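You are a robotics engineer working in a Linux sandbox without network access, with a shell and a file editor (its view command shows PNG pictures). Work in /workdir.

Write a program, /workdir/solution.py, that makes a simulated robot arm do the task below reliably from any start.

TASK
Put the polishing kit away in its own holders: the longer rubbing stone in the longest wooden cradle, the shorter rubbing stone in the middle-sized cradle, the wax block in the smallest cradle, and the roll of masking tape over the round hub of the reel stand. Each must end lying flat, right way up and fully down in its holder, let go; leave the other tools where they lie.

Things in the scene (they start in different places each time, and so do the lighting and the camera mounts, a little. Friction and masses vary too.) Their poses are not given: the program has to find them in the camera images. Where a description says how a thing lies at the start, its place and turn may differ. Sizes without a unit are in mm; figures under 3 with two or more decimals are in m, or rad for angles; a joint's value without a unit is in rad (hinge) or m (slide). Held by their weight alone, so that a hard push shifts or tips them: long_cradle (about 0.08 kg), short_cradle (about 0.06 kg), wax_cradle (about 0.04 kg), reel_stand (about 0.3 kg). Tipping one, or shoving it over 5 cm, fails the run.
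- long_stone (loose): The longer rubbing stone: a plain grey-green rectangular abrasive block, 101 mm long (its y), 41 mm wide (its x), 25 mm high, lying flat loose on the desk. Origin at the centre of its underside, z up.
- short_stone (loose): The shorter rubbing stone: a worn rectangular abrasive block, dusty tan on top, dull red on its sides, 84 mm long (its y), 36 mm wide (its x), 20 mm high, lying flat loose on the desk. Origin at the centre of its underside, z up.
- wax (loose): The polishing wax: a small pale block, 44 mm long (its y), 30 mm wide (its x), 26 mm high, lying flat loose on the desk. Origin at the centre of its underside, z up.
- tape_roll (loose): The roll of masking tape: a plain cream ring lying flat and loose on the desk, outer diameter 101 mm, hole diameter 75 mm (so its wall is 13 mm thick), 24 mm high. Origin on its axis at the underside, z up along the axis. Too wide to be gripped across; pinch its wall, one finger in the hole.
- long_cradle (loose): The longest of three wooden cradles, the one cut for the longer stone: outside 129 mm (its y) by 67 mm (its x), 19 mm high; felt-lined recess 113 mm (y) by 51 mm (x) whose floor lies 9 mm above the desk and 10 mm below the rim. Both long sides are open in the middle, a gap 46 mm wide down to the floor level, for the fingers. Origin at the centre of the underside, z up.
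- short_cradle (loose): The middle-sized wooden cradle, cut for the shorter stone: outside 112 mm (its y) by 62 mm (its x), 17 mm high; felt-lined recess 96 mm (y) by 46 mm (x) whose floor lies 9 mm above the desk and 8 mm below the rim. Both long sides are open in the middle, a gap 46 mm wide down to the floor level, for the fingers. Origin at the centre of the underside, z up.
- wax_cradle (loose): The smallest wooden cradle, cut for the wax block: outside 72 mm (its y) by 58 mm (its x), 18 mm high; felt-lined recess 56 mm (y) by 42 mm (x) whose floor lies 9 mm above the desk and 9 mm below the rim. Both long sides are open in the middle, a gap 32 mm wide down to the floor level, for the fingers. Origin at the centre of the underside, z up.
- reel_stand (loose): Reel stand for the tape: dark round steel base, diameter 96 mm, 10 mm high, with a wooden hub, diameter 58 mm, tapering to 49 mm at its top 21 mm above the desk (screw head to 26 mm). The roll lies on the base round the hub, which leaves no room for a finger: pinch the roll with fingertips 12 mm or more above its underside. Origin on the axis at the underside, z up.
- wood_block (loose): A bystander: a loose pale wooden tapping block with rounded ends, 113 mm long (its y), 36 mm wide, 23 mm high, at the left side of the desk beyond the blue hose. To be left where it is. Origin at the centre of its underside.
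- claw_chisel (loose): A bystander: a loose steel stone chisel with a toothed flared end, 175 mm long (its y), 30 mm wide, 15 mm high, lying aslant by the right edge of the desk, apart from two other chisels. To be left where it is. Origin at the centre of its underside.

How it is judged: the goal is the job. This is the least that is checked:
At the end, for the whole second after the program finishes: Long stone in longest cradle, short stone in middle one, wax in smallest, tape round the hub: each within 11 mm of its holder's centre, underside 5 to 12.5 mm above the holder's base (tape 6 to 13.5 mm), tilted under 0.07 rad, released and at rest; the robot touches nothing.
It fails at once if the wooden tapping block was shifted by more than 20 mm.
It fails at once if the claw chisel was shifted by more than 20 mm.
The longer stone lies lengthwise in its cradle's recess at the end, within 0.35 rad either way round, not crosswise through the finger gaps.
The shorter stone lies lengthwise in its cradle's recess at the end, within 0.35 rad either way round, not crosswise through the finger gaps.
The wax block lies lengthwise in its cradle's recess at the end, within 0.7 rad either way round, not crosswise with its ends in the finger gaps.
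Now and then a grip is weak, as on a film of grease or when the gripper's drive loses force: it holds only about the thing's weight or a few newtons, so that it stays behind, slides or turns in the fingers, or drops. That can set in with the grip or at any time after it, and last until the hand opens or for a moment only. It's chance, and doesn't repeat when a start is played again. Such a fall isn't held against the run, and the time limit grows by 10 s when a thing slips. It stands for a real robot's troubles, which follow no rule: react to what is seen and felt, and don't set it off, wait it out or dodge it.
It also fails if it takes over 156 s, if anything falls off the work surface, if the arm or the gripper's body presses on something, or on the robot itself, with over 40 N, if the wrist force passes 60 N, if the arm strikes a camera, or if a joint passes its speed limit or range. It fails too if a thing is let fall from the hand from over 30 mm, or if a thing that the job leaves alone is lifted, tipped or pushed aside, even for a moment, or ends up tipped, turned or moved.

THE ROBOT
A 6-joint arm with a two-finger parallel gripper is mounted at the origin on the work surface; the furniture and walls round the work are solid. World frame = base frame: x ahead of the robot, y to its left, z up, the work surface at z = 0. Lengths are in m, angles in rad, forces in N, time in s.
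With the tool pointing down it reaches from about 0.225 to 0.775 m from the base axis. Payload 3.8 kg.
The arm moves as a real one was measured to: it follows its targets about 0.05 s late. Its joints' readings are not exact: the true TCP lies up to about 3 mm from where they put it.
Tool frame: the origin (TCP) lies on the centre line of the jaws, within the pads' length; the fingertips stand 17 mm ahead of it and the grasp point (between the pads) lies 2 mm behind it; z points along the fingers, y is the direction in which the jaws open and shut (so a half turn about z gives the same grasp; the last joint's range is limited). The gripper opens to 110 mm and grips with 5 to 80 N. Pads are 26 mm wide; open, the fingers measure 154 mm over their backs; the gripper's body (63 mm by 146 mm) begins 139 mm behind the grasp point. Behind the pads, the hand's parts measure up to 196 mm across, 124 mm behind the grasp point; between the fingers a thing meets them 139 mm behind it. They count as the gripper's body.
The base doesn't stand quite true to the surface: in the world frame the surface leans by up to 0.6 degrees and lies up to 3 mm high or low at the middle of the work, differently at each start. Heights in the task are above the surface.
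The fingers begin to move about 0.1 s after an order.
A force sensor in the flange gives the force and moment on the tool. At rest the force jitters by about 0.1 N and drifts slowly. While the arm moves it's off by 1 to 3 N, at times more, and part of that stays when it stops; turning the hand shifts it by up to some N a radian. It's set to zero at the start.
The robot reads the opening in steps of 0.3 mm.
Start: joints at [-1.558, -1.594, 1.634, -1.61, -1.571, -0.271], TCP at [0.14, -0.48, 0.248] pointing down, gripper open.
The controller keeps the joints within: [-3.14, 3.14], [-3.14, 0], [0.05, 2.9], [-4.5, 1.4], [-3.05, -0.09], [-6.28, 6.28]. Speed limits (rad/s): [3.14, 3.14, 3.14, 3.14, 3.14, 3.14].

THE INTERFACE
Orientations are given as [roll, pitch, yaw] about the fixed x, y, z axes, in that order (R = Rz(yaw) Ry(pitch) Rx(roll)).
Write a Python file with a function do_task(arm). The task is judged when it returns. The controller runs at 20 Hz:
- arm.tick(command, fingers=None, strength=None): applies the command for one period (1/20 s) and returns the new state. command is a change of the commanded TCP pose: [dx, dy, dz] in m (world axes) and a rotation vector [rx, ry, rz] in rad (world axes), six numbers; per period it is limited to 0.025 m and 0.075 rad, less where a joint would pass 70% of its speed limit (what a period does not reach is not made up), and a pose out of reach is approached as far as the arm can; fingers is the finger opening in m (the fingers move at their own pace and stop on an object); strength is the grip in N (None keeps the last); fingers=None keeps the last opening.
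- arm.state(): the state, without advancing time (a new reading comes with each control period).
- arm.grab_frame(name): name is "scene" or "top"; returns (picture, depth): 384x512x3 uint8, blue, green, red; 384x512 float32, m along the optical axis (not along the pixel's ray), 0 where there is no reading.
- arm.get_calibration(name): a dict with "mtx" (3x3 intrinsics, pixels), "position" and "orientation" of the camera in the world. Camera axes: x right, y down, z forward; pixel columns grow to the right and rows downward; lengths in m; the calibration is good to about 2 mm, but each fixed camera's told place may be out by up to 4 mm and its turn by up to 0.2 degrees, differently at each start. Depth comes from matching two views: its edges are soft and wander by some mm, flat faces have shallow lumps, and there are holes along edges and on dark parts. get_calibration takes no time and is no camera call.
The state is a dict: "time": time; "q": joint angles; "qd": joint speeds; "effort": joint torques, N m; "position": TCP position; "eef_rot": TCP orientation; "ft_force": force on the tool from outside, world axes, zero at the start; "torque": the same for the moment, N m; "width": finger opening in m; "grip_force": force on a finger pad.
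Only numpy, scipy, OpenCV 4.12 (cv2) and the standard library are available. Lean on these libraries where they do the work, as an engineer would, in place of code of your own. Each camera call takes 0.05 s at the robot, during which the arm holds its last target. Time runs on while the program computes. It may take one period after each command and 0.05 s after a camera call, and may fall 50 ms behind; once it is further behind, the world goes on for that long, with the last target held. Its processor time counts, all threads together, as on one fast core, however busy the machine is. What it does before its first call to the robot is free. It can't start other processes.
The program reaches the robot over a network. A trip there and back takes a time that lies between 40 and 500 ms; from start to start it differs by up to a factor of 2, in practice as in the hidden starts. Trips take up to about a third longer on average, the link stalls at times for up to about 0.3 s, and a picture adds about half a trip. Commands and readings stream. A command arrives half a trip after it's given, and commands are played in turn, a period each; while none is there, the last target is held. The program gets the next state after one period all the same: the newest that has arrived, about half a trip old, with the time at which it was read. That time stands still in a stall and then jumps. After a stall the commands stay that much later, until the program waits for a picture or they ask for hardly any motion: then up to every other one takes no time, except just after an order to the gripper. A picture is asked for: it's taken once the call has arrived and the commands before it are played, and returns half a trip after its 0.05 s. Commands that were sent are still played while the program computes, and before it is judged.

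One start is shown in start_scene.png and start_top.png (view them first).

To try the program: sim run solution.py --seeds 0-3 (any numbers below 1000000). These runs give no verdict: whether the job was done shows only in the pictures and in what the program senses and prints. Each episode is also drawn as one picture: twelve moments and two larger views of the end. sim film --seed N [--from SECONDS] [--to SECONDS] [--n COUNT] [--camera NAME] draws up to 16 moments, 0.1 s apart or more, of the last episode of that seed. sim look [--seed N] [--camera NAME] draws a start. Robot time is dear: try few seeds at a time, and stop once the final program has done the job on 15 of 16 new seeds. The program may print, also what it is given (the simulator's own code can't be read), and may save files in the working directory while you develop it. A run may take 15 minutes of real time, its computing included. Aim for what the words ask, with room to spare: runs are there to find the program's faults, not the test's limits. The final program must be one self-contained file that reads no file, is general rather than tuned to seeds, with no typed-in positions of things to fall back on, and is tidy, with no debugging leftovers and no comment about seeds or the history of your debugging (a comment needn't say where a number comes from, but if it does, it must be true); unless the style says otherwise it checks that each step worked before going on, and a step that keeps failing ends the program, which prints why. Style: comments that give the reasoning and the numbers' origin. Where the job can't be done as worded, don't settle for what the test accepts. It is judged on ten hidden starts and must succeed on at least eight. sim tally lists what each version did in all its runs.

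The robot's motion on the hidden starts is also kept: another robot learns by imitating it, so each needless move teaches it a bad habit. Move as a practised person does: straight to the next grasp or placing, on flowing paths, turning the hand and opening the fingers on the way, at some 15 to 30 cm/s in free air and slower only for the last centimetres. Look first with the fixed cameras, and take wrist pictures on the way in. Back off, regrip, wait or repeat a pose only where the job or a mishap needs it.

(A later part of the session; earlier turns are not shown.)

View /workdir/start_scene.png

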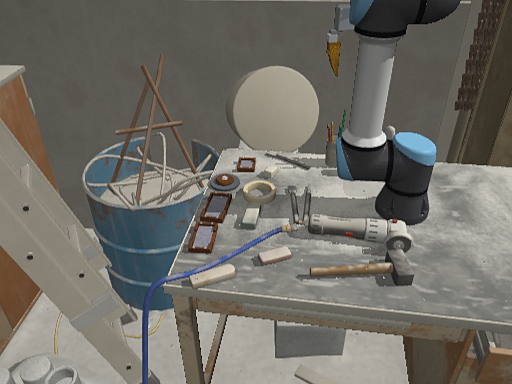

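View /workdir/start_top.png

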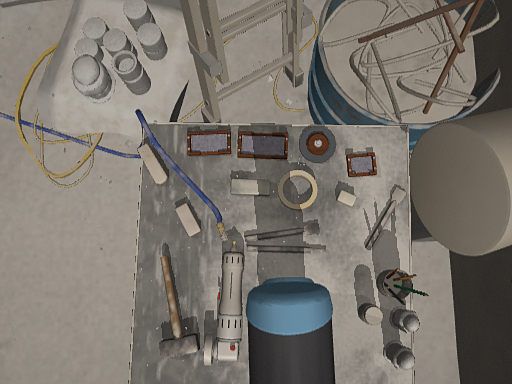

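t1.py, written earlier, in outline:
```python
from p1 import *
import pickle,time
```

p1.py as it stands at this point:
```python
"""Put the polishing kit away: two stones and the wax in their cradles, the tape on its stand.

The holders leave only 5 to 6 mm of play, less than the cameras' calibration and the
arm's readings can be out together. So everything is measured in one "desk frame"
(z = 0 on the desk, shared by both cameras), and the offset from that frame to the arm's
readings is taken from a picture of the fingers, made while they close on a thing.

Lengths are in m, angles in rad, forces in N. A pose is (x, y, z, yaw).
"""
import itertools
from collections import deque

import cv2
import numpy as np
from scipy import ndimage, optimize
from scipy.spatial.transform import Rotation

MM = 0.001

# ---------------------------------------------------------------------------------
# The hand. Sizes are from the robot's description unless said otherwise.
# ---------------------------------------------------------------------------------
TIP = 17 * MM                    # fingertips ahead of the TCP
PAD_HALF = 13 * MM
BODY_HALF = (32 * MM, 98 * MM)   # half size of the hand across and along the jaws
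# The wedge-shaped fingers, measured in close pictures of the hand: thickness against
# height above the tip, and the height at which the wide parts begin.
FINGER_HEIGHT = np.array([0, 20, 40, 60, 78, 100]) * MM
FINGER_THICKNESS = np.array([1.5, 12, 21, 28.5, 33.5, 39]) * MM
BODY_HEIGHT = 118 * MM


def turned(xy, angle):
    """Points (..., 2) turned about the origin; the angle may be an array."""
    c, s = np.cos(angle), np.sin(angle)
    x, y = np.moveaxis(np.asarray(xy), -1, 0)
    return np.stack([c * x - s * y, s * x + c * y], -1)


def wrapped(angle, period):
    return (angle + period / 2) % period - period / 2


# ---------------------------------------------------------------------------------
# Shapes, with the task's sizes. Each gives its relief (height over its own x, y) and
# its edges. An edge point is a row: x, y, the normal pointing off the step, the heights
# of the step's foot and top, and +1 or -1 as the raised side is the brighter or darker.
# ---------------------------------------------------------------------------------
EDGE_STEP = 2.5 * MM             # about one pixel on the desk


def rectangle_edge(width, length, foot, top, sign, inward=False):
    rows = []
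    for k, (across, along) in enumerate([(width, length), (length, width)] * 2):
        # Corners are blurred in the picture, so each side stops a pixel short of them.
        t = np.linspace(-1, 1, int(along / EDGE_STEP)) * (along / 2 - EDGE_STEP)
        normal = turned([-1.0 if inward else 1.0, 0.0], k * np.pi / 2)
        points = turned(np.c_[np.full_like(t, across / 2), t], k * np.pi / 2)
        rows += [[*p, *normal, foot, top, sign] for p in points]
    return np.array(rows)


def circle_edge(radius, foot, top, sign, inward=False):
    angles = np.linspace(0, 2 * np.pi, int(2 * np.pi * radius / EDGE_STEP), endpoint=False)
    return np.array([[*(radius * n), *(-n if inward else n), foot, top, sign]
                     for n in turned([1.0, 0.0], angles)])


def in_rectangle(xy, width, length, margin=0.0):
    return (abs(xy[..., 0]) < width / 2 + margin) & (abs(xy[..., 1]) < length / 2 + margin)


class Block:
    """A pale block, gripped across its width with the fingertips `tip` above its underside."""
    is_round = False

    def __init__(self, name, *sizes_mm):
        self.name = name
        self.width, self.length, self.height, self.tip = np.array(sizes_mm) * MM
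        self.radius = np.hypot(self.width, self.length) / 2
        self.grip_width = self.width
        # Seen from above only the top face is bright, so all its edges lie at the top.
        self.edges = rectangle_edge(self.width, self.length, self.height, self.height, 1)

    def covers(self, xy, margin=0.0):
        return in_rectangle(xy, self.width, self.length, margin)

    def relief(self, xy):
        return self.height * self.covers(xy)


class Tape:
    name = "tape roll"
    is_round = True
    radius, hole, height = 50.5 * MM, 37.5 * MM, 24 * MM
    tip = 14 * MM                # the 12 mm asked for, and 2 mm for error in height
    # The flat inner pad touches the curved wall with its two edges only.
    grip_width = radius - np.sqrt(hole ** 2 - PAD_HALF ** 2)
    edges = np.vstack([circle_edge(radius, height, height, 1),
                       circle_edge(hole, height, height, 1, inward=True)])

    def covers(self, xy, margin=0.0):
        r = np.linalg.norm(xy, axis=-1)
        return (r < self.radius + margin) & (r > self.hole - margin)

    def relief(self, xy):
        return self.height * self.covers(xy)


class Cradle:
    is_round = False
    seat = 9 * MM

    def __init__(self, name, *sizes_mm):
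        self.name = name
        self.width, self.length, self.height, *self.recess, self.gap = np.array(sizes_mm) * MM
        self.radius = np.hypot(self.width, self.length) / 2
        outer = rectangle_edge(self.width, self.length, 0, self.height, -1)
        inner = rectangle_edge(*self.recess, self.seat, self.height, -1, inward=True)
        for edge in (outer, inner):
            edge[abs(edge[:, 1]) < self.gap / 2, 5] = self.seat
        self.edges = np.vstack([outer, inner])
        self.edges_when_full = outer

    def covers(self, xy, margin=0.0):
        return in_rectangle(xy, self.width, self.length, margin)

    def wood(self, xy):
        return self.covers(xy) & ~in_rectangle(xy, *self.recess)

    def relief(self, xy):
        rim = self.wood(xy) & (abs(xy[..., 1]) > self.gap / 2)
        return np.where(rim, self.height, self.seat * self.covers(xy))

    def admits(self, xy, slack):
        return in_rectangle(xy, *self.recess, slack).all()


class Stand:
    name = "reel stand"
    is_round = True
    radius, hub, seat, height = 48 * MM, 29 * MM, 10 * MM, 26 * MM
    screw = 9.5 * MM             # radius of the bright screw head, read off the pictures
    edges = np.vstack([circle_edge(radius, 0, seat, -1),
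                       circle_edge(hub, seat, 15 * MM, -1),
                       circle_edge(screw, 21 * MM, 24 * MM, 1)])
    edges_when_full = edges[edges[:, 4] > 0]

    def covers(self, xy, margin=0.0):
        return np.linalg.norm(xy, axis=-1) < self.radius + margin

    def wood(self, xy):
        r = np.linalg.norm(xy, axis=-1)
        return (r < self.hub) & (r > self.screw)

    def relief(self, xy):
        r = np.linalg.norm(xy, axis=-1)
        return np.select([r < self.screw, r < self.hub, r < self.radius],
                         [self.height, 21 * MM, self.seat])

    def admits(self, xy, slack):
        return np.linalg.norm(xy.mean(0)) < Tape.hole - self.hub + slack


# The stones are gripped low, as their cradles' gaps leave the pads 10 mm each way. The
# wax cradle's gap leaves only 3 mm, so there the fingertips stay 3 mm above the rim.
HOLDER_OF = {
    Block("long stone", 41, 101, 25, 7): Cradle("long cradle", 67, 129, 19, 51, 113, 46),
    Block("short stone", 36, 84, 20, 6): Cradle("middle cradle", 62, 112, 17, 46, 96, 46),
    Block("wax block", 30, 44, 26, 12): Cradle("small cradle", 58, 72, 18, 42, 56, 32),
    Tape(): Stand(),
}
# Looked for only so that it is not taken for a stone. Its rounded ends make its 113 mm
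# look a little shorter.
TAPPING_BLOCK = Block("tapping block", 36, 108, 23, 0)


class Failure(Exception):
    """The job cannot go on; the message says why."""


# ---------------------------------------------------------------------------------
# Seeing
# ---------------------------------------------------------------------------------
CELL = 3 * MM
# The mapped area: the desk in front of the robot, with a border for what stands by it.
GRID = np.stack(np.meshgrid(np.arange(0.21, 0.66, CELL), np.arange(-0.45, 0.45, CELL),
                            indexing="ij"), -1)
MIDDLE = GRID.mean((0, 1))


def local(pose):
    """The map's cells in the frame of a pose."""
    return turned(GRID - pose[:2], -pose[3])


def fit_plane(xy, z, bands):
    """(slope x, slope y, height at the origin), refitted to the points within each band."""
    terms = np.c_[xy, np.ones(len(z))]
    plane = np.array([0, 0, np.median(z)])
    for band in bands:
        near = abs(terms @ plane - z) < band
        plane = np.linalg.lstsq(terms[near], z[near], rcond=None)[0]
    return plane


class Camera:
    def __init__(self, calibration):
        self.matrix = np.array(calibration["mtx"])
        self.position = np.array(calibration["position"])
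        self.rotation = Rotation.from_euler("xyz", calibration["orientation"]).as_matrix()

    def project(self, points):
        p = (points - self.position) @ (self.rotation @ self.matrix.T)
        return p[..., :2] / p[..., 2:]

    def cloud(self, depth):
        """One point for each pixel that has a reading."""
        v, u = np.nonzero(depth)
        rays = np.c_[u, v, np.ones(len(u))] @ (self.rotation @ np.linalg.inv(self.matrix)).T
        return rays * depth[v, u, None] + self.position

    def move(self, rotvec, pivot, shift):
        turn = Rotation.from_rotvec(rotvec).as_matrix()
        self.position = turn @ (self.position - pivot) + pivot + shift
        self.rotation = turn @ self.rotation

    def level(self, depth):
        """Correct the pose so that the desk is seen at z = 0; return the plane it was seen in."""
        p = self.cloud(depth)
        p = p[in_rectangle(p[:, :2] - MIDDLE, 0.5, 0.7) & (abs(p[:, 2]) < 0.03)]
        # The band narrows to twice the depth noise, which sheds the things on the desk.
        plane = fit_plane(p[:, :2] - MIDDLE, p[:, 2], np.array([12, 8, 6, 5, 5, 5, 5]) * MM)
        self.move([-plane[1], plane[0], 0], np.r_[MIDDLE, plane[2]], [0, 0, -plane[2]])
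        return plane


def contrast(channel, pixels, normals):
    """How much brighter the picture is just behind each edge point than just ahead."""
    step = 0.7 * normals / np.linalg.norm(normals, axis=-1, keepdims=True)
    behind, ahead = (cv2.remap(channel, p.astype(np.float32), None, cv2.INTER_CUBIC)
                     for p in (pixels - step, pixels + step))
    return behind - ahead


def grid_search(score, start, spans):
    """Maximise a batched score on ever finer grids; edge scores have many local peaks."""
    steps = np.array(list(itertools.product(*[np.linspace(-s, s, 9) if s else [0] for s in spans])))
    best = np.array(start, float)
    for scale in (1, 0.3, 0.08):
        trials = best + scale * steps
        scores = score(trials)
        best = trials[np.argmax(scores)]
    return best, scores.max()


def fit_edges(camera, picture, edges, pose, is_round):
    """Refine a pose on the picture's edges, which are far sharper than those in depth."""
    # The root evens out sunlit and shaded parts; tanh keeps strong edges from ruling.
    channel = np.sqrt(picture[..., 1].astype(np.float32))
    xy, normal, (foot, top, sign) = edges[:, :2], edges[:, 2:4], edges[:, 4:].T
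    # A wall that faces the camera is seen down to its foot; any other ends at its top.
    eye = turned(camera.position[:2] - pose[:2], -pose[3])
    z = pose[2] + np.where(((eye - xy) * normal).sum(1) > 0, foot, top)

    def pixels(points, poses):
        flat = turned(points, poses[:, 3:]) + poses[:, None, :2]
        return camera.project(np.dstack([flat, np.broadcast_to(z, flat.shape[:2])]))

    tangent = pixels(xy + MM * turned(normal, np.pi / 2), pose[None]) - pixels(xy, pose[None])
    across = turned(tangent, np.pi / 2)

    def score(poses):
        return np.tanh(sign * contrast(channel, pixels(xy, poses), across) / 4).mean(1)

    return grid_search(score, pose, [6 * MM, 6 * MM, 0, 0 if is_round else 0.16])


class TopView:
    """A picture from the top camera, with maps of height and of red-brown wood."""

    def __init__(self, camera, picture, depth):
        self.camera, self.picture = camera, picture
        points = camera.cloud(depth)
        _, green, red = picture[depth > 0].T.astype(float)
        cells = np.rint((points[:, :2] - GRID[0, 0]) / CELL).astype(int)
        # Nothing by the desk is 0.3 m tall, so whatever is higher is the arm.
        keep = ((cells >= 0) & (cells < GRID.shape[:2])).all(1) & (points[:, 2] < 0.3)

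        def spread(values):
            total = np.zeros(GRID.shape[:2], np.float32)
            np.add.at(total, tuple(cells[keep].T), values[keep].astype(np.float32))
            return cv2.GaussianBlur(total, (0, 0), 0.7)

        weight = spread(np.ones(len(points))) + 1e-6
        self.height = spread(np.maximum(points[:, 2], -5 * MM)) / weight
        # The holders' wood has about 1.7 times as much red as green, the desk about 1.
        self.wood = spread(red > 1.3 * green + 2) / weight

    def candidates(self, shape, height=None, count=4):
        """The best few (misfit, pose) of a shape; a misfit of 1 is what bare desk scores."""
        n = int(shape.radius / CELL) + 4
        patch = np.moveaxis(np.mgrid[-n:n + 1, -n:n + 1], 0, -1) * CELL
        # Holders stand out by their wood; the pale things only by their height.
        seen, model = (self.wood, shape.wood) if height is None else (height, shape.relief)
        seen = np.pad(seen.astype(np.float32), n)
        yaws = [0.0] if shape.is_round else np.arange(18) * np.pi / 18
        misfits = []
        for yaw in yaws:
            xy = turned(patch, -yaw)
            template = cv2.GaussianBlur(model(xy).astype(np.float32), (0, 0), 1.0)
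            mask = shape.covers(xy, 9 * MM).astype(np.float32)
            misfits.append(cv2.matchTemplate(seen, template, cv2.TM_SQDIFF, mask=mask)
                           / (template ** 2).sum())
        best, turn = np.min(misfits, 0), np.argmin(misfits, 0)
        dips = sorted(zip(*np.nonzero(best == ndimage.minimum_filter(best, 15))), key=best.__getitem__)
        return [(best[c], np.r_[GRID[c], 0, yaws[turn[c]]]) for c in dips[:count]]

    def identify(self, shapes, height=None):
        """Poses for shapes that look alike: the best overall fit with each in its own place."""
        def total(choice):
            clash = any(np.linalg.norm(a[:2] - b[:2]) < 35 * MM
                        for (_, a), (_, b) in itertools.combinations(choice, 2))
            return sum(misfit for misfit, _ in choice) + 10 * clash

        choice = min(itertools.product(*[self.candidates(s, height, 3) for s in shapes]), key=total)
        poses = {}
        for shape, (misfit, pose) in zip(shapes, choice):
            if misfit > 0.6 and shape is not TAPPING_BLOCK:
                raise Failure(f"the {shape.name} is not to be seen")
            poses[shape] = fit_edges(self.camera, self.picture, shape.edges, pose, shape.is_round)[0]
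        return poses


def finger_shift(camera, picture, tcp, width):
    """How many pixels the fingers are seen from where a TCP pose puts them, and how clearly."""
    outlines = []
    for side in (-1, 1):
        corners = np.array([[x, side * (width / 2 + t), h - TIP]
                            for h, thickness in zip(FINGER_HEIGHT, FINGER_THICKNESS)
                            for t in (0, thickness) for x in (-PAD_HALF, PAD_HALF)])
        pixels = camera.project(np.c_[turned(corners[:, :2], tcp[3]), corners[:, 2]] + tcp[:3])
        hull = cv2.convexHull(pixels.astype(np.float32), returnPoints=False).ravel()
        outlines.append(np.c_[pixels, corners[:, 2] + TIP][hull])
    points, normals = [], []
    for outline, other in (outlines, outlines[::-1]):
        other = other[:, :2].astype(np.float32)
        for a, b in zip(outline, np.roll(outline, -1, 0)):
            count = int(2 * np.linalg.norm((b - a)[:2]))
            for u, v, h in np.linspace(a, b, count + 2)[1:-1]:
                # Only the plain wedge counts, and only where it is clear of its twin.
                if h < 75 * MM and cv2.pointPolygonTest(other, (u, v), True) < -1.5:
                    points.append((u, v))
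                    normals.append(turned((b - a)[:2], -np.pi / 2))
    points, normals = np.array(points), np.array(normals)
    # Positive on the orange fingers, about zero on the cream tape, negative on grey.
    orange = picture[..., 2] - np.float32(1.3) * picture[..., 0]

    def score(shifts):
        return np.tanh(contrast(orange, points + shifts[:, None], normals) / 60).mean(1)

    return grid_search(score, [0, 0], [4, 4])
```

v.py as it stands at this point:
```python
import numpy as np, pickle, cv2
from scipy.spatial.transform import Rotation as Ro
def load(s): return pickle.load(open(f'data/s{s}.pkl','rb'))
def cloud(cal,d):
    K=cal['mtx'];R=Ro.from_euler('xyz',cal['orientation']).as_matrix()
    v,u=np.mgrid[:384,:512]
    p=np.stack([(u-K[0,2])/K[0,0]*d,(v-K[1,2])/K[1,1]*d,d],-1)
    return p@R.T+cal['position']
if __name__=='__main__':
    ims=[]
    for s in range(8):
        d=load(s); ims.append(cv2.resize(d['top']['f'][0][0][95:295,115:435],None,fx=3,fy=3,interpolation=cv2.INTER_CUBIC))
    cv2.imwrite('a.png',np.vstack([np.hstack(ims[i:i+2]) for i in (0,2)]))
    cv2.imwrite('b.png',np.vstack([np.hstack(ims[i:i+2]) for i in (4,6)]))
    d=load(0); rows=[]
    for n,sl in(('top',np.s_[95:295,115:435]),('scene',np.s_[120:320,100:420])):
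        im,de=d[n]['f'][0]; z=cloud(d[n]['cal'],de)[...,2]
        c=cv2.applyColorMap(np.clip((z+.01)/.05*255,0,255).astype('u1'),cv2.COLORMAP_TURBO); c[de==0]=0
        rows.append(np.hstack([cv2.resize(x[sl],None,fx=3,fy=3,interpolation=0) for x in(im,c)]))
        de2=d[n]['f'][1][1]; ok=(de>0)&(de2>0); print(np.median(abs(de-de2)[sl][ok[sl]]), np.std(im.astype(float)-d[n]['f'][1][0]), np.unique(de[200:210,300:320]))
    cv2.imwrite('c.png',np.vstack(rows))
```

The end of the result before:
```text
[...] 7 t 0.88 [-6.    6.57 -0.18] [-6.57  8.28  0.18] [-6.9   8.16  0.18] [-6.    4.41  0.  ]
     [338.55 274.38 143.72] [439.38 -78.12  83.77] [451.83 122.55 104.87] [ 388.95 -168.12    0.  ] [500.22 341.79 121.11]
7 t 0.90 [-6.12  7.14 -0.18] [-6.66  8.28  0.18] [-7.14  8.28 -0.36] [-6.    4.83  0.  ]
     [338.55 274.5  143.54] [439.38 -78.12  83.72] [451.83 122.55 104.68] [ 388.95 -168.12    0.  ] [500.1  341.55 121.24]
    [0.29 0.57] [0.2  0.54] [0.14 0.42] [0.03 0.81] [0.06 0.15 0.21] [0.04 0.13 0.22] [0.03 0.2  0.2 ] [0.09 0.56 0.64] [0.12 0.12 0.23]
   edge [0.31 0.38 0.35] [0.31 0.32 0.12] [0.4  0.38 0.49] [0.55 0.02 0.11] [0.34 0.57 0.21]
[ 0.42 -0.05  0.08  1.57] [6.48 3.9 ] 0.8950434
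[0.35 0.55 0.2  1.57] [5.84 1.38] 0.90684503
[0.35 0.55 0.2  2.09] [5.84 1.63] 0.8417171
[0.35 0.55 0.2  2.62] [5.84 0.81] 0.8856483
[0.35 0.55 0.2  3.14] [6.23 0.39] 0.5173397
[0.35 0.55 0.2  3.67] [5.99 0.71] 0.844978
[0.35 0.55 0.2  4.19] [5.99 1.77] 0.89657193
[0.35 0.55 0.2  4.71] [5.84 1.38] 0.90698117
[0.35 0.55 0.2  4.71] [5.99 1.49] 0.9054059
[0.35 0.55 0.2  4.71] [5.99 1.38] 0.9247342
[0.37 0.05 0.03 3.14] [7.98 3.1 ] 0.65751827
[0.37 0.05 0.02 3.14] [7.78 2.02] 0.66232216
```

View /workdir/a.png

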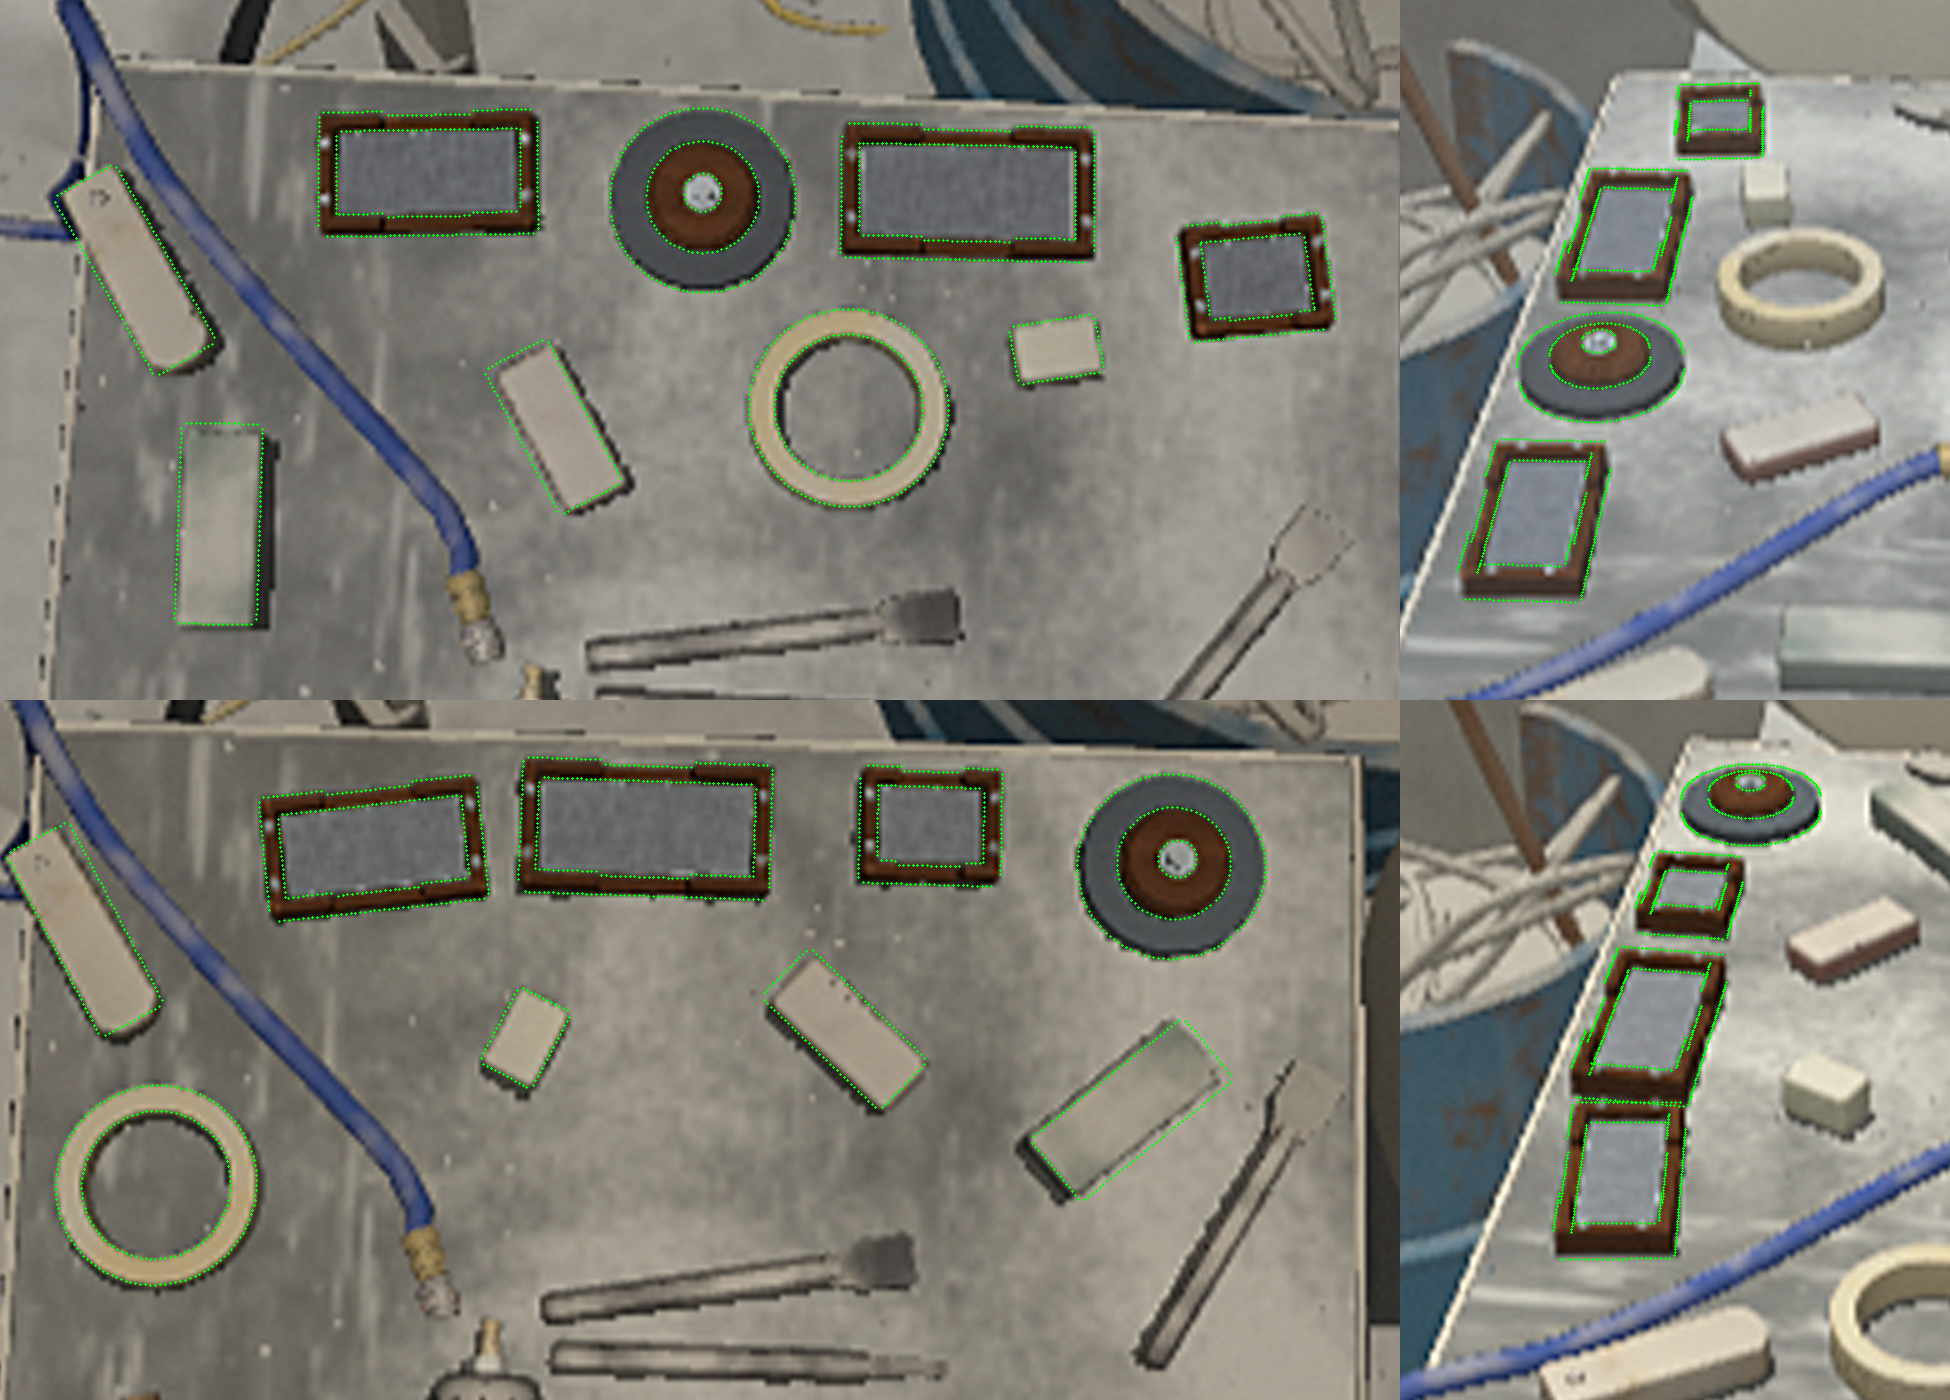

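```bash
cd /workdir; python3 - <<'E'
s=open('p1.py').read()
a=s.index('def contrast('); b=s.index('class TopView')
s=s[:a]+'''def contrast(image, pixels, normals):
    """The image just behind each edge point less the image just ahead of it."""
    step = 0.7 * normals / np.linalg.norm(normals, axis=-1, keepdims=True)
    behind, ahead = (cv2.remap(image, p.astype(np.float32), None, cv2.INTER_CUBIC)
                     for p in (pixels - step, pixels + step))
    return behind - ahead


def grid_search(score, start, spans):
    """Maximise a batched score on ever finer grids; edge scores have many local peaks."""
    steps = np.array(list(itertools.product(*[np.linspace(-s, s, 7) if s else [0] for s in spans])))
    best = np.array(start, float)
    for scale in (1, 0.3, 0.08):
        trials = best + scale * steps
        scores = score(trials)
        best = trials[np.argmax(scores)]
    return best, scores.max()


class View:
    """A colour picture in which edges can be looked for."""

    def __init__(self, camera, picture):
        self.camera = camera
        # The slight blur takes away the camera's sharpening, whose halos look like edges.
        smooth = cv2.GaussianBlur(picture.astype(np.float32) / 255, (0, 0), 0.55)
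        self.lab = cv2.cvtColor(smooth, cv2.COLOR_BGR2Lab)

    def edge_score(self, edges, near):
        """A function that rates poses close to `near` by how well the edges show, 0 to 1."""
        xy, normal, (foot, top, sign) = edges[:, :2], edges[:, 2:4], edges[:, 4:].T
        # A wall that faces the camera is seen down to its foot; any other ends at its top.
        eye = turned(self.camera.position[:2] - near[:2], -near[3])
        z = near[2] + np.where(((eye - xy) * normal).sum(1) > 0, foot, top)

        def pixels(points, poses):
            flat = turned(points, poses[:, 3:]) + poses[:, None, :2]
            return self.camera.project(np.dstack([flat, np.broadcast_to(z, flat.shape[:2])]))

        along = pixels(xy + MM * turned(normal, np.pi / 2), near[None]) - pixels(xy, near[None])
        across = turned(along, np.pi / 2)

        def score(poses):
            step = contrast(self.lab, pixels(xy, poses), across)
            # Tint counts threefold, as the desk is mottled in brightness but always grey.
            any_change = np.linalg.norm(step * np.float32([1, 3, 3]), axis=-1)
            # tanh keeps a few strong edges, such as a shadow's, from ruling the rest.
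            return np.tanh(np.where(sign, sign * step[..., 0], any_change) / 25).mean(1)

        return score


def fit_edges(views, edges, pose, reach, is_round):
    """Refine a pose on the pictures' edges, which are far sharper than those in depth."""
    scores = [view.edge_score(edges, pose) for view in views]
    return grid_search(lambda poses: np.mean([score(poses) for score in scores], 0),
                       pose, [reach, reach, 0, 0 if is_round else 0.12])


'''+s[b:]
s=s.replace("class TopView:","class TopView(View):").replace("        self.camera, self.picture = camera, picture\n","        super().__init__(camera, picture)\n")
s=s.replace('''        # Seen from above only the top face is bright, so all its edges lie at the top.
        self.edges = rectangle_edge(self.width, self.length, self.height, self.height, 1)
''','''        # The top face is brighter than the sides and the shadow; the outline against the
        # desk may go either way.
        self.edges = np.vstack([rectangle_edge(self.width, self.length, foot, self.height, sign)
                                for foot, sign in ((self.height, 1), (self.height, 0), (0, 0))])
''')
s=s.replace("and +1 or -1 as the raised side is the brighter or darker.","and +1, -1 or 0 as the raised side is brighter, darker or either.")
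s=s.replace("poses[shape] = fit_edges(self.camera, self.picture, shape.edges, pose, shape.is_round)[0]","poses[shape] = pose")
open('p1.py','w').write(s)
E
cat > t2.py <<'E'
from t1 import *
rows=[]
def crop(im,cam,sh,ps,k=4,R=29):
    c=np.rint(cam.project(ps[0][:3]+[0,0,.015])).astype(int); o=cv2.resize(im[c[1]-R:c[1]+R,c[0]-R:c[0]+R],None,fx=k,fy=k,interpolation=cv2.INTER_CUBIC)
    for p,col in zip(ps,[(0,0,255),(255,0,0)]):
        e=sh.edges[::2]; eye=turned(cam.position[:2]-p[:2],-p[3]); z=p[2]+np.where(((eye-e[:,:2])*e[:,2:4]).sum(1)>0,e[:,4],e[:,5])
        for u in cam.project(np.c_[turned(e[:,:2],p[3])+p[:2],z]): cv2.circle(o,tuple(np.rint((u-c+R+.5)*k-.5).astype(int)),0,col,-1)
    return o
if __name__=='__main__':
  for s in range(8):
    d=pickle.load(open(f'data/s{s}.pkl','rb'))
    for f in range(3):
        top,sc=Camera(d['top']['cal']),Camera(d['scene']['cal']); top.level(d['top']['f'][f][1]); sc.level(d['scene']['f'][f][1])
        V=TopView(top,*d['top']['f'][f]); S=View(sc,d['scene']['f'][f][0])
        H={h:fit_edges([V],h.edges,p,4*MM,h.is_round)[0] for h,p in V.identify(list(HOLDER_OF.values())).items()}
        D=np.array([fit_edges([S],h.edges,p,12*MM,True)[0]-p for h,p in H.items()])
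        sc.move([0,0,0],0,-D.mean(0)[:3])
        T=V.identify([*HOLDER_OF,TAPPING_BLOCK],V.height); o=[]; r=[]
        for t in list(HOLDER_OF)[:3]:
            a,b,c=[fit_edges(v,t.edges,T[t],4*MM,t.is_round)[0] for v in([V,S],[V],[S])]
            o+=[np.round(np.r_[(T[t]-a)[[0,1,3]],(b-a)[[0,1,3]],(c-a)[[0,1,3]]]*([1e3,1e3,57]*3),1)]
            r+=[np.vstack([crop(d['top']['f'][f][0],top,t,[a]),crop(d['scene']['f'][f][0],sc,t,[a])[45:-45]])]
        print(s,*o)
    print('   reg',(D[:,:2]*1e3).T.round(1).tolist())
    rows.append(np.vstack(r))
  cv2.imwrite('a.png',np.hstack(rows))
E
OMP_NUM_THREADS=1 OPENBLAS_NUM_THREADS=1 python3 t2.py
```

View /workdir/a.png

```text
0 [-2.9  1.7 -0.7  0.3 -1.1 -1.  -1.   1.4 -0.9] [ 3.1 -2.4  1.4 -0.4 -0.3 -0.4  0.2  0.7  1.4] [-0.4 -1.7  0.9 -0.1  0.  -0.2  0.6 -1.1  2.4]
0 [ 0.1  1.7 -1.1  0.2 -1.2 -1.5 -0.9  1.4 -1.5] [ 3.1  0.7  1.6  1.3  0.7 -0.3  0.2  0.5  1.4] [-0.4 -1.6  0.7 -0.1  0.3 -0.1  0.7 -1.8  0.9]
0 [ 0.5  2.  -9.4  0.5 -0.9 -0.2 -0.8  1.7  0. ] [-0.4 -2.7  1.4  0.8  0.3 -0.5 -0.3  0.2  1.1] [-0.3 -1.5  0.9  0.   0.3  0.   0.9 -2.4  1. ]
   reg [[-8.9, -8.6, -8.9, -8.3], [5.8, 6.5, 6.4, 4.9]]
1 [-4.2 -2.7  2.1 -4.1 -3.1 -0.2 -2.2  0.1  0.7] [ 1.1 -1.3 -5.1  0.1 -0.1 -0.1 -0.8  0.2  1.1] [ 5.3 -1.8 -9.4  0.2 -0.2  0.   0.1  0.6  0. ]
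1 [-4.1 -2.9  2.5 -3.8 -3.4 -0.2 -2.1  0.1  0.5] [ 1.2 -1.4 -5.2  0.3 -0.2 -0.7 -0.8  0.4  0.5] [ 5.3  0.9 -0.8  0.2 -0.3  0.   0.   0.7  0.5]
1 [-4.  -0.1  2.3 -3.7 -3.7  0.  -1.9  0.1  0.7] [ 1.2 -1.4 -4.9  0.4  0.  -0.1 -0.5  0.6  1.1] [ 5.3  1.  -1.   0.3 -0.3 -0.8 -0.1  0.6 -0.3]
   reg [[4.3, 4.0, 4.3, 5.2], [1.8, 4.0, 4.0, 1.9]]
2 [-2.3 -2.1 -0.9  0.3  0.2 -0.2 -1.   0.2  2.1] [ 0.   0.1 -5.2  0.8 -0.6  0.2  0.   1.4  1.8] [ 0.6 -3.3  4.9 -0.2 -0.1  0.   0.5  0.8  1.6]
2 [ 0.7 -2.4 -0.7  0.2  0.  -0.2 -1.1  0.1  1.6] [-0.2  0.3 -5.2  0.5 -0.4 -0.4 -0.2  0.7  1.4] [ 3.7 -3.3  5.1 -0.1 -0.1 -0.1  0.7  0.3  1.5]
2 [-2.4 -2.4 -0.9  0.2  0.2 -0.2 -0.9 -0.3  1.3] [-3.   0.3  4.6  0.3 -0.3 -0.2  0.1  1.1  1.4] [ 0.6 -0.4  4.7 -0.2 -0.2 -0.2  0.5  0.5  1.6]
   reg [[-4.0, -4.3, -4.3, -4.3], [11.1, 12.9, 9.6, 9.8]]
3 [-1.5  2.4 -2.8 -0.6 -0.2  0.1  1.   0.7  0.9] [ 1.3 -2.6 -8.5  0.8  0.  -0.1 -1.  -0.3  0.5] [ 0.4  3.1  2.3 -0.1  0.4  0.   0.1 -0.7  0.7]
3 [-1.4  2.4 -3.  -0.7 -0.2  0.2  1.   0.9  0.7] [ 1.2 -2.6 -8.5  0.7  0.  -0.3 -1.  -0.7  0.4] [ 0.5  2.8 -7.7 -0.2  0.1 -0.3  0.1 -0.4  1.4]
3 [-1.4  2.3 -2.8 -0.6 -0.7  0.4  0.9  1.   0.7] [ 1.3 -2.6 -8.6  0.8  0.  -0.4 -1.1 -0.4  0.7] [ 0.6 -0.3  1.4 -0.   0.  -1.   0.1  0.   0.9]
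   reg [[1.8, 2.1, 2.1, 1.9], [5.8, 3.4, 4.6, 3.4]]
4 [ 3.9  2.8  2.1  0.   0.2 -0.2  0.8 -1.7  0.1] [-3.5  2.5 -0.5  0.   0.2  0.7 -0.  -3.  -6.6] [-2.3 -2.2  3.   0.   0.1 -0.1 -0.2 -0.4  2.8]
4 [ 3.8  2.9  2.1 -0.1  0.3  0.   0.8 -1.7  0. ] [-0.5 -0.5 -0.9 -3.6 -2.7 -0.4 -0.2 -3.3 -5.8] [ 0.7  0.8 -6.5 -0.   0.  -0.4 -0.3 -0.7  1.6]
4 [ 3.8  2.7  2.3  0.   0.2  0.   0.5 -1.1  0. ] [-0.5 -3.5 -0.9 -3.6 -2.8 -0.5 -0.2 -3.7 -6.1] [ 0.6 -2.2  2.1 -0.1  0.  -1.  -0.4 -0.2  1.4]
   reg [[6.1, 3.7, 5.2, 3.7], [3.7, 3.4, 4.9, 3.4]]
5 [-0.4  3.6 -0.2  0.4  3.7 -1.8 -0.5  0.5 -0.4] [-2.1 -1.8 -4.7  0.5  0.1  0.9 -1.8  0.5 -1.9] [ 0.2 -1.1  3.1 -0.1  0.1  0.   0.5 -0.7 -2.3]
5 [ 2.5  3.5 -0.2  0.3  3.6 -1.7 -0.8  0.3 -0.7] [-2.2 -1.7  5.2  0.4  0.1  0.9 -1.8  0.6 -2.1] [ 3.2 -0.9  3.5 -0.1  0.3  0.4  0.5 -0.5 -1.9]
5 [ 0.4  3.8 -0.4  1.1  1.  -1.6  0.2 -1.7 -0.4] [-2.2  1.1  5.2  0.5  0.1  0.7 -1.8  0.7 -1.8] [ 0.2 -1.1  3.1 -0.1  0.1  0.   0.7 -0.6 -1.9]
   reg [[6.1, 5.2, 6.5, 5.2], [13.2, 9.2, 11.1, 7.1]]
6 [-2.2  1.  -0.7 -2.7  0.6  0.5  0.3 -2.2  0.5] [ 2.3 -0.3  1.1  0.8 -0.3  0.  -1.1  1.6 -1.6] [ 1.4  1.4 -9.4  0.   0.   0.   0.5  0.5  0. ]
6 [ 1.   0.7 -1.3 -0.5  0.3  0.3  0.3 -0.9 -0.1] [ 3.1 -5.   0.7  1.5 -5.1 -0.3 -0.5 -2.6 -1.8] [ 1.4  1.1 -9.4 -0.1 -0.3  0.   0.2  1.   0. ]
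6 [ 1.2  0.9 -0.9 -0.3  0.4  0.7  0.1 -2.1 -0.2] [ 2.5 -0.4  1.1  3.3 -0.1 -0.9 -1.1  1.3 -1.4] [ 1.5 -1.7 -0.5  0.   0.1 -1.   0.2  0.7  2.3]
   reg [[2.5, 1.8, 1.8, 2.5], [5.5, 7.7, 7.7, 4.0]]
7 [-0.3  2.3 -3.7 -3.7  3.5  0.   0.1 -1.4  0.4] [ 0.1 -2.5  5.3 -0.3 -0.8  1.6  0.   1.1 -1. ] [ 1.1  3.7 -5.1 -0.2  0.2 -0.4  0.6 -1.6 -1.3]
7 [-0.5 -0.9 -3.5 -3.8  3.4  0.2  0.  -1.4  0.9] [ 3.   0.5 -4.1  0.1 -1.8 -0.6 -0.2  1.2 -1. ] [ 1.1  3.7 -4.6 -0.3  0.3  0.   0.7 -1.6 -1.2]
7 [-0.4  2.7 -3.6 -3.8  4.   0.1  0.2 -2.1  0.5] [ 3.  -2.6 -4.2  0.1 -0.3  0.4  0.   0.9 -1.2] [ 1.   0.7 -5.5 -0.3  0.3 -0.8  0.8 -2.5 -2. ]
   reg [[-6.2, -6.5, -7.7, -6.1], [7.4, 14.7, 11.4, 4.6]]
```

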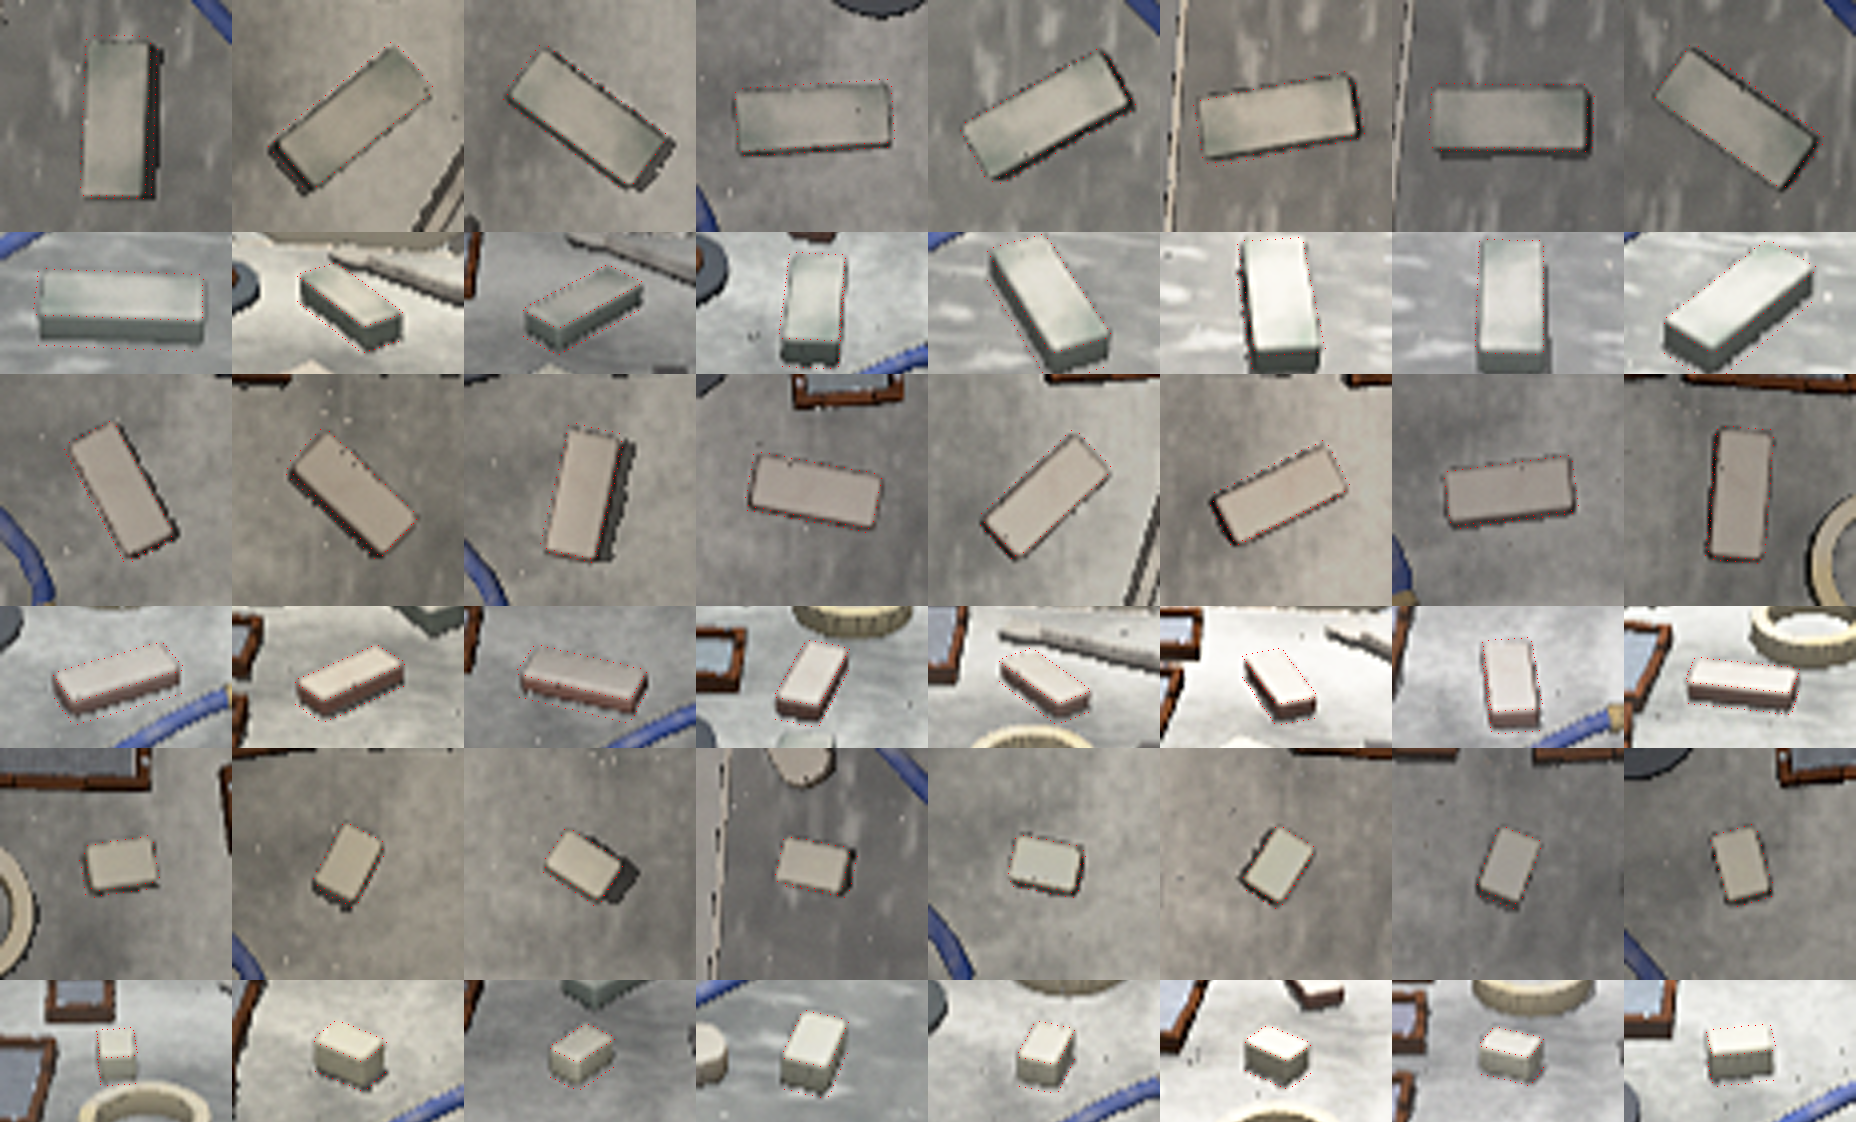

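```bash
cd /workdir; cat > t3.py <<'E'
from t1 import *
R={}
def add(k,v): R.setdefault(k,[]).append(v)
out=[]
for s in range(8):
    d=pickle.load(open(f'data/s{s}.pkl','rb')); f=0
    top,sc=Camera(d['top']['cal']),Camera(d['scene']['cal']); top.level(d['top']['f'][f][1]); sc.level(d['scene']['f'][f][1])
    V=TopView(top,*d['top']['f'][f]); S=View(sc,d['scene']['f'][f][0])
    H={h:fit_edges([V],h.edges,p,4*MM,h.is_round)[0] for h,p in V.identify(list(HOLDER_OF.values())).items()}
    T=V.identify([*HOLDER_OF,TAPPING_BLOCK],V.height); tape=list(T)[3]; H[tape]=fit_edges([V],tape.edges,T[tape],4*MM,True)[0]
    sco={h:S.edge_score(h.edges,p) for h,p in H.items()}
    sh,q=grid_search(lambda D:sum(sco[h](p+D) for h,p in H.items()),np.zeros(4),[.012,.012,0,0]); sc.move([0,0,0],0,-sh[:3])
    print(s,sh*1e3,q/5,'all',np.array([fit_edges([S],h.edges,p,4*MM,True)[0]-p for h,p in H.items()])[:,1]*1e3,'inner',np.array([fit_edges([S],h.edges[h.edges[:,4]>0],p,4*MM,True)[0]-p for h,p in H.items()])[:,1]*1e3,'top inner',np.array([fit_edges([V],h.edges[h.edges[:,4]>0],p,4*MM,True)[0]-p for h,p in H.items()])[:4,:2].T.ravel()*1e3)
    out.append(draw(d['scene']['f'][f][0],sc,H,(135,275,170,250),6))
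    for t in list(T)[:3]:
        add(t.name,[fit_edges([V],rectangle_edge(t.width-i*MM,t.length-i*MM,t.height,t.height,1),T[t],4*MM,False)[1] for i in range(-1,6)])
    for h in list(H)[:3]:
        n=len(h.edges_when_full)
        for nm,e in(('out',h.edges[:n]),('in',h.edges[n:])):
          for vn,v in(('top',V),('sc',S)):
            add(h.name+nm+vn,[fit_edges([v],np.c_[e[:,:2]-e[:,2:4]*i*MM/2,e[:,2:]],H[h],3*MM,True)[1] for i in range(-1,6)])
for k in R: print(k,np.mean(R[k],0))
cv2.imwrite('a.png',np.hstack([out[i] for i in(2,5,6,7)]))
E
OMP_NUM_THREADS=1 OPENBLAS_NUM_THREADS=1 python3 t3.py
```

View /workdir/a.png

```text
0 [-8.56  5.52  0.    0.  ] 0.6499016335468121 all [ 0.4   0.4   1.33 -0.69 -0.83] inner [ 2.27  1.04  0.93 -0.83 -0.83] top inner [-0.21  0.11  0.    0.4  -0.11 -2.48 -0.11  0.  ]
1 [4.64 1.2  0.   0.  ] 0.7020626343856399 all [ 1.04  3.31  3.25  0.83 -1.04] inner [ 2.67  3.17  3.36 -0.4  -1.04] top inner [ 0.29  0.29  0.19  0.21 -0.4  -0.11 -0.61 -0.19]
2 [-4.   9.2  0.   0. ] 0.590361517475172 all [ 1.01  2.67  0.4   0.61 -1.52] inner [ 1.04  3.79 -0.19  0.51 -1.52] top inner [-0.11  0.11  0.29  0.11  0.4   0.4  -3.89  0.72]
3 [1.76 4.88 0.   0.  ] 0.6878682362715776 all [ 2.67 -0.43  0.64 -0.51  0.21] inner [ 3.39  0.    0.51 -1.33  0.21] top inner [ 0.   -0.21 -0.32  0.29  0.29  0.    0.   -0.11]
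4 [4.64 4.   0.   0.  ] 0.6678694205353961 all [ 0.83 -0.93  1.63 -0.51 -1.33] inner [ 2.77 -0.61  1.25 -1.55 -1.33] top inner [0.21 0.   0.11 0.4  0.11 0.   0.11 0.  ]
5 [5.52 7.68 0.   0.  ] 0.7290334625477892 all [ 4.4   1.04  1.15 -0.85 -0.93] inner [ 2.75  1.95  2.27 -1.01 -0.93] top inner [ 0.   -0.11  0.    0.29 -0.29 -0.11 -0.21 -0.11]
6 [2.08 6.48 0.   0.  ] 0.6659914556797621 all [-0.48  2.37  2.16 -2.03 -0.72] inner [ 0.8   4.21  0.11 -2.05 -0.72] top inner [0.29 0.29 0.29 0.21 0.11 0.11 0.   0.  ]
7 [-6.48  6.48  0.    0.  ] 0.6640732383829901 all [ 0.93  5.52  3.47 -1.63  1.33] inner [ 1.73  3.6   2.48 -2.56  1.33] top inner [ 0.    0.11  0.11  0.19 -0.19 -0.19  0.    0.29]
long stone [0.3  0.31 0.38 0.46 0.53 0.58 0.6 ]
short stone [0.31 0.29 0.33 0.46 0.57 0.64 0.66]
wax block [0.38 0.5  0.62 0.69 0.71 0.7  0.66]
long cradleouttop [0.75 0.75 0.73 0.68 0.65 0.62 0.59]
long cradleoutsc [0.77 0.79 0.8  0.8  0.8  0.78 0.75]
long cradleintop [0.67 0.63 0.57 0.53 0.5  0.53 0.53]
long cradleinsc [0.69 0.68 0.66 0.63 0.62 0.63 0.62]
middle cradleouttop [0.72 0.72 0.69 0.64 0.62 0.6  0.58]
middle cradleoutsc [0.74 0.76 0.77 0.77 0.76 0.74 0.71]
middle cradleintop [0.65 0.61 0.54 0.5  0.5  0.53 0.53]
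middle cradleinsc [0.7  0.69 0.67 0.63 0.63 0.63 0.63]
small cradleouttop [0.76 0.77 0.75 0.71 0.67 0.63 0.6 ]
small cradleoutsc [0.81 0.83 0.83 0.83 0.82 0.8  0.77]
small cradleintop [0.63 0.6  0.54 0.5  0.52 0.55 0.55]
small cradleinsc [0.66 0.66 0.64 0.62 0.6  0.58 0.55]
```

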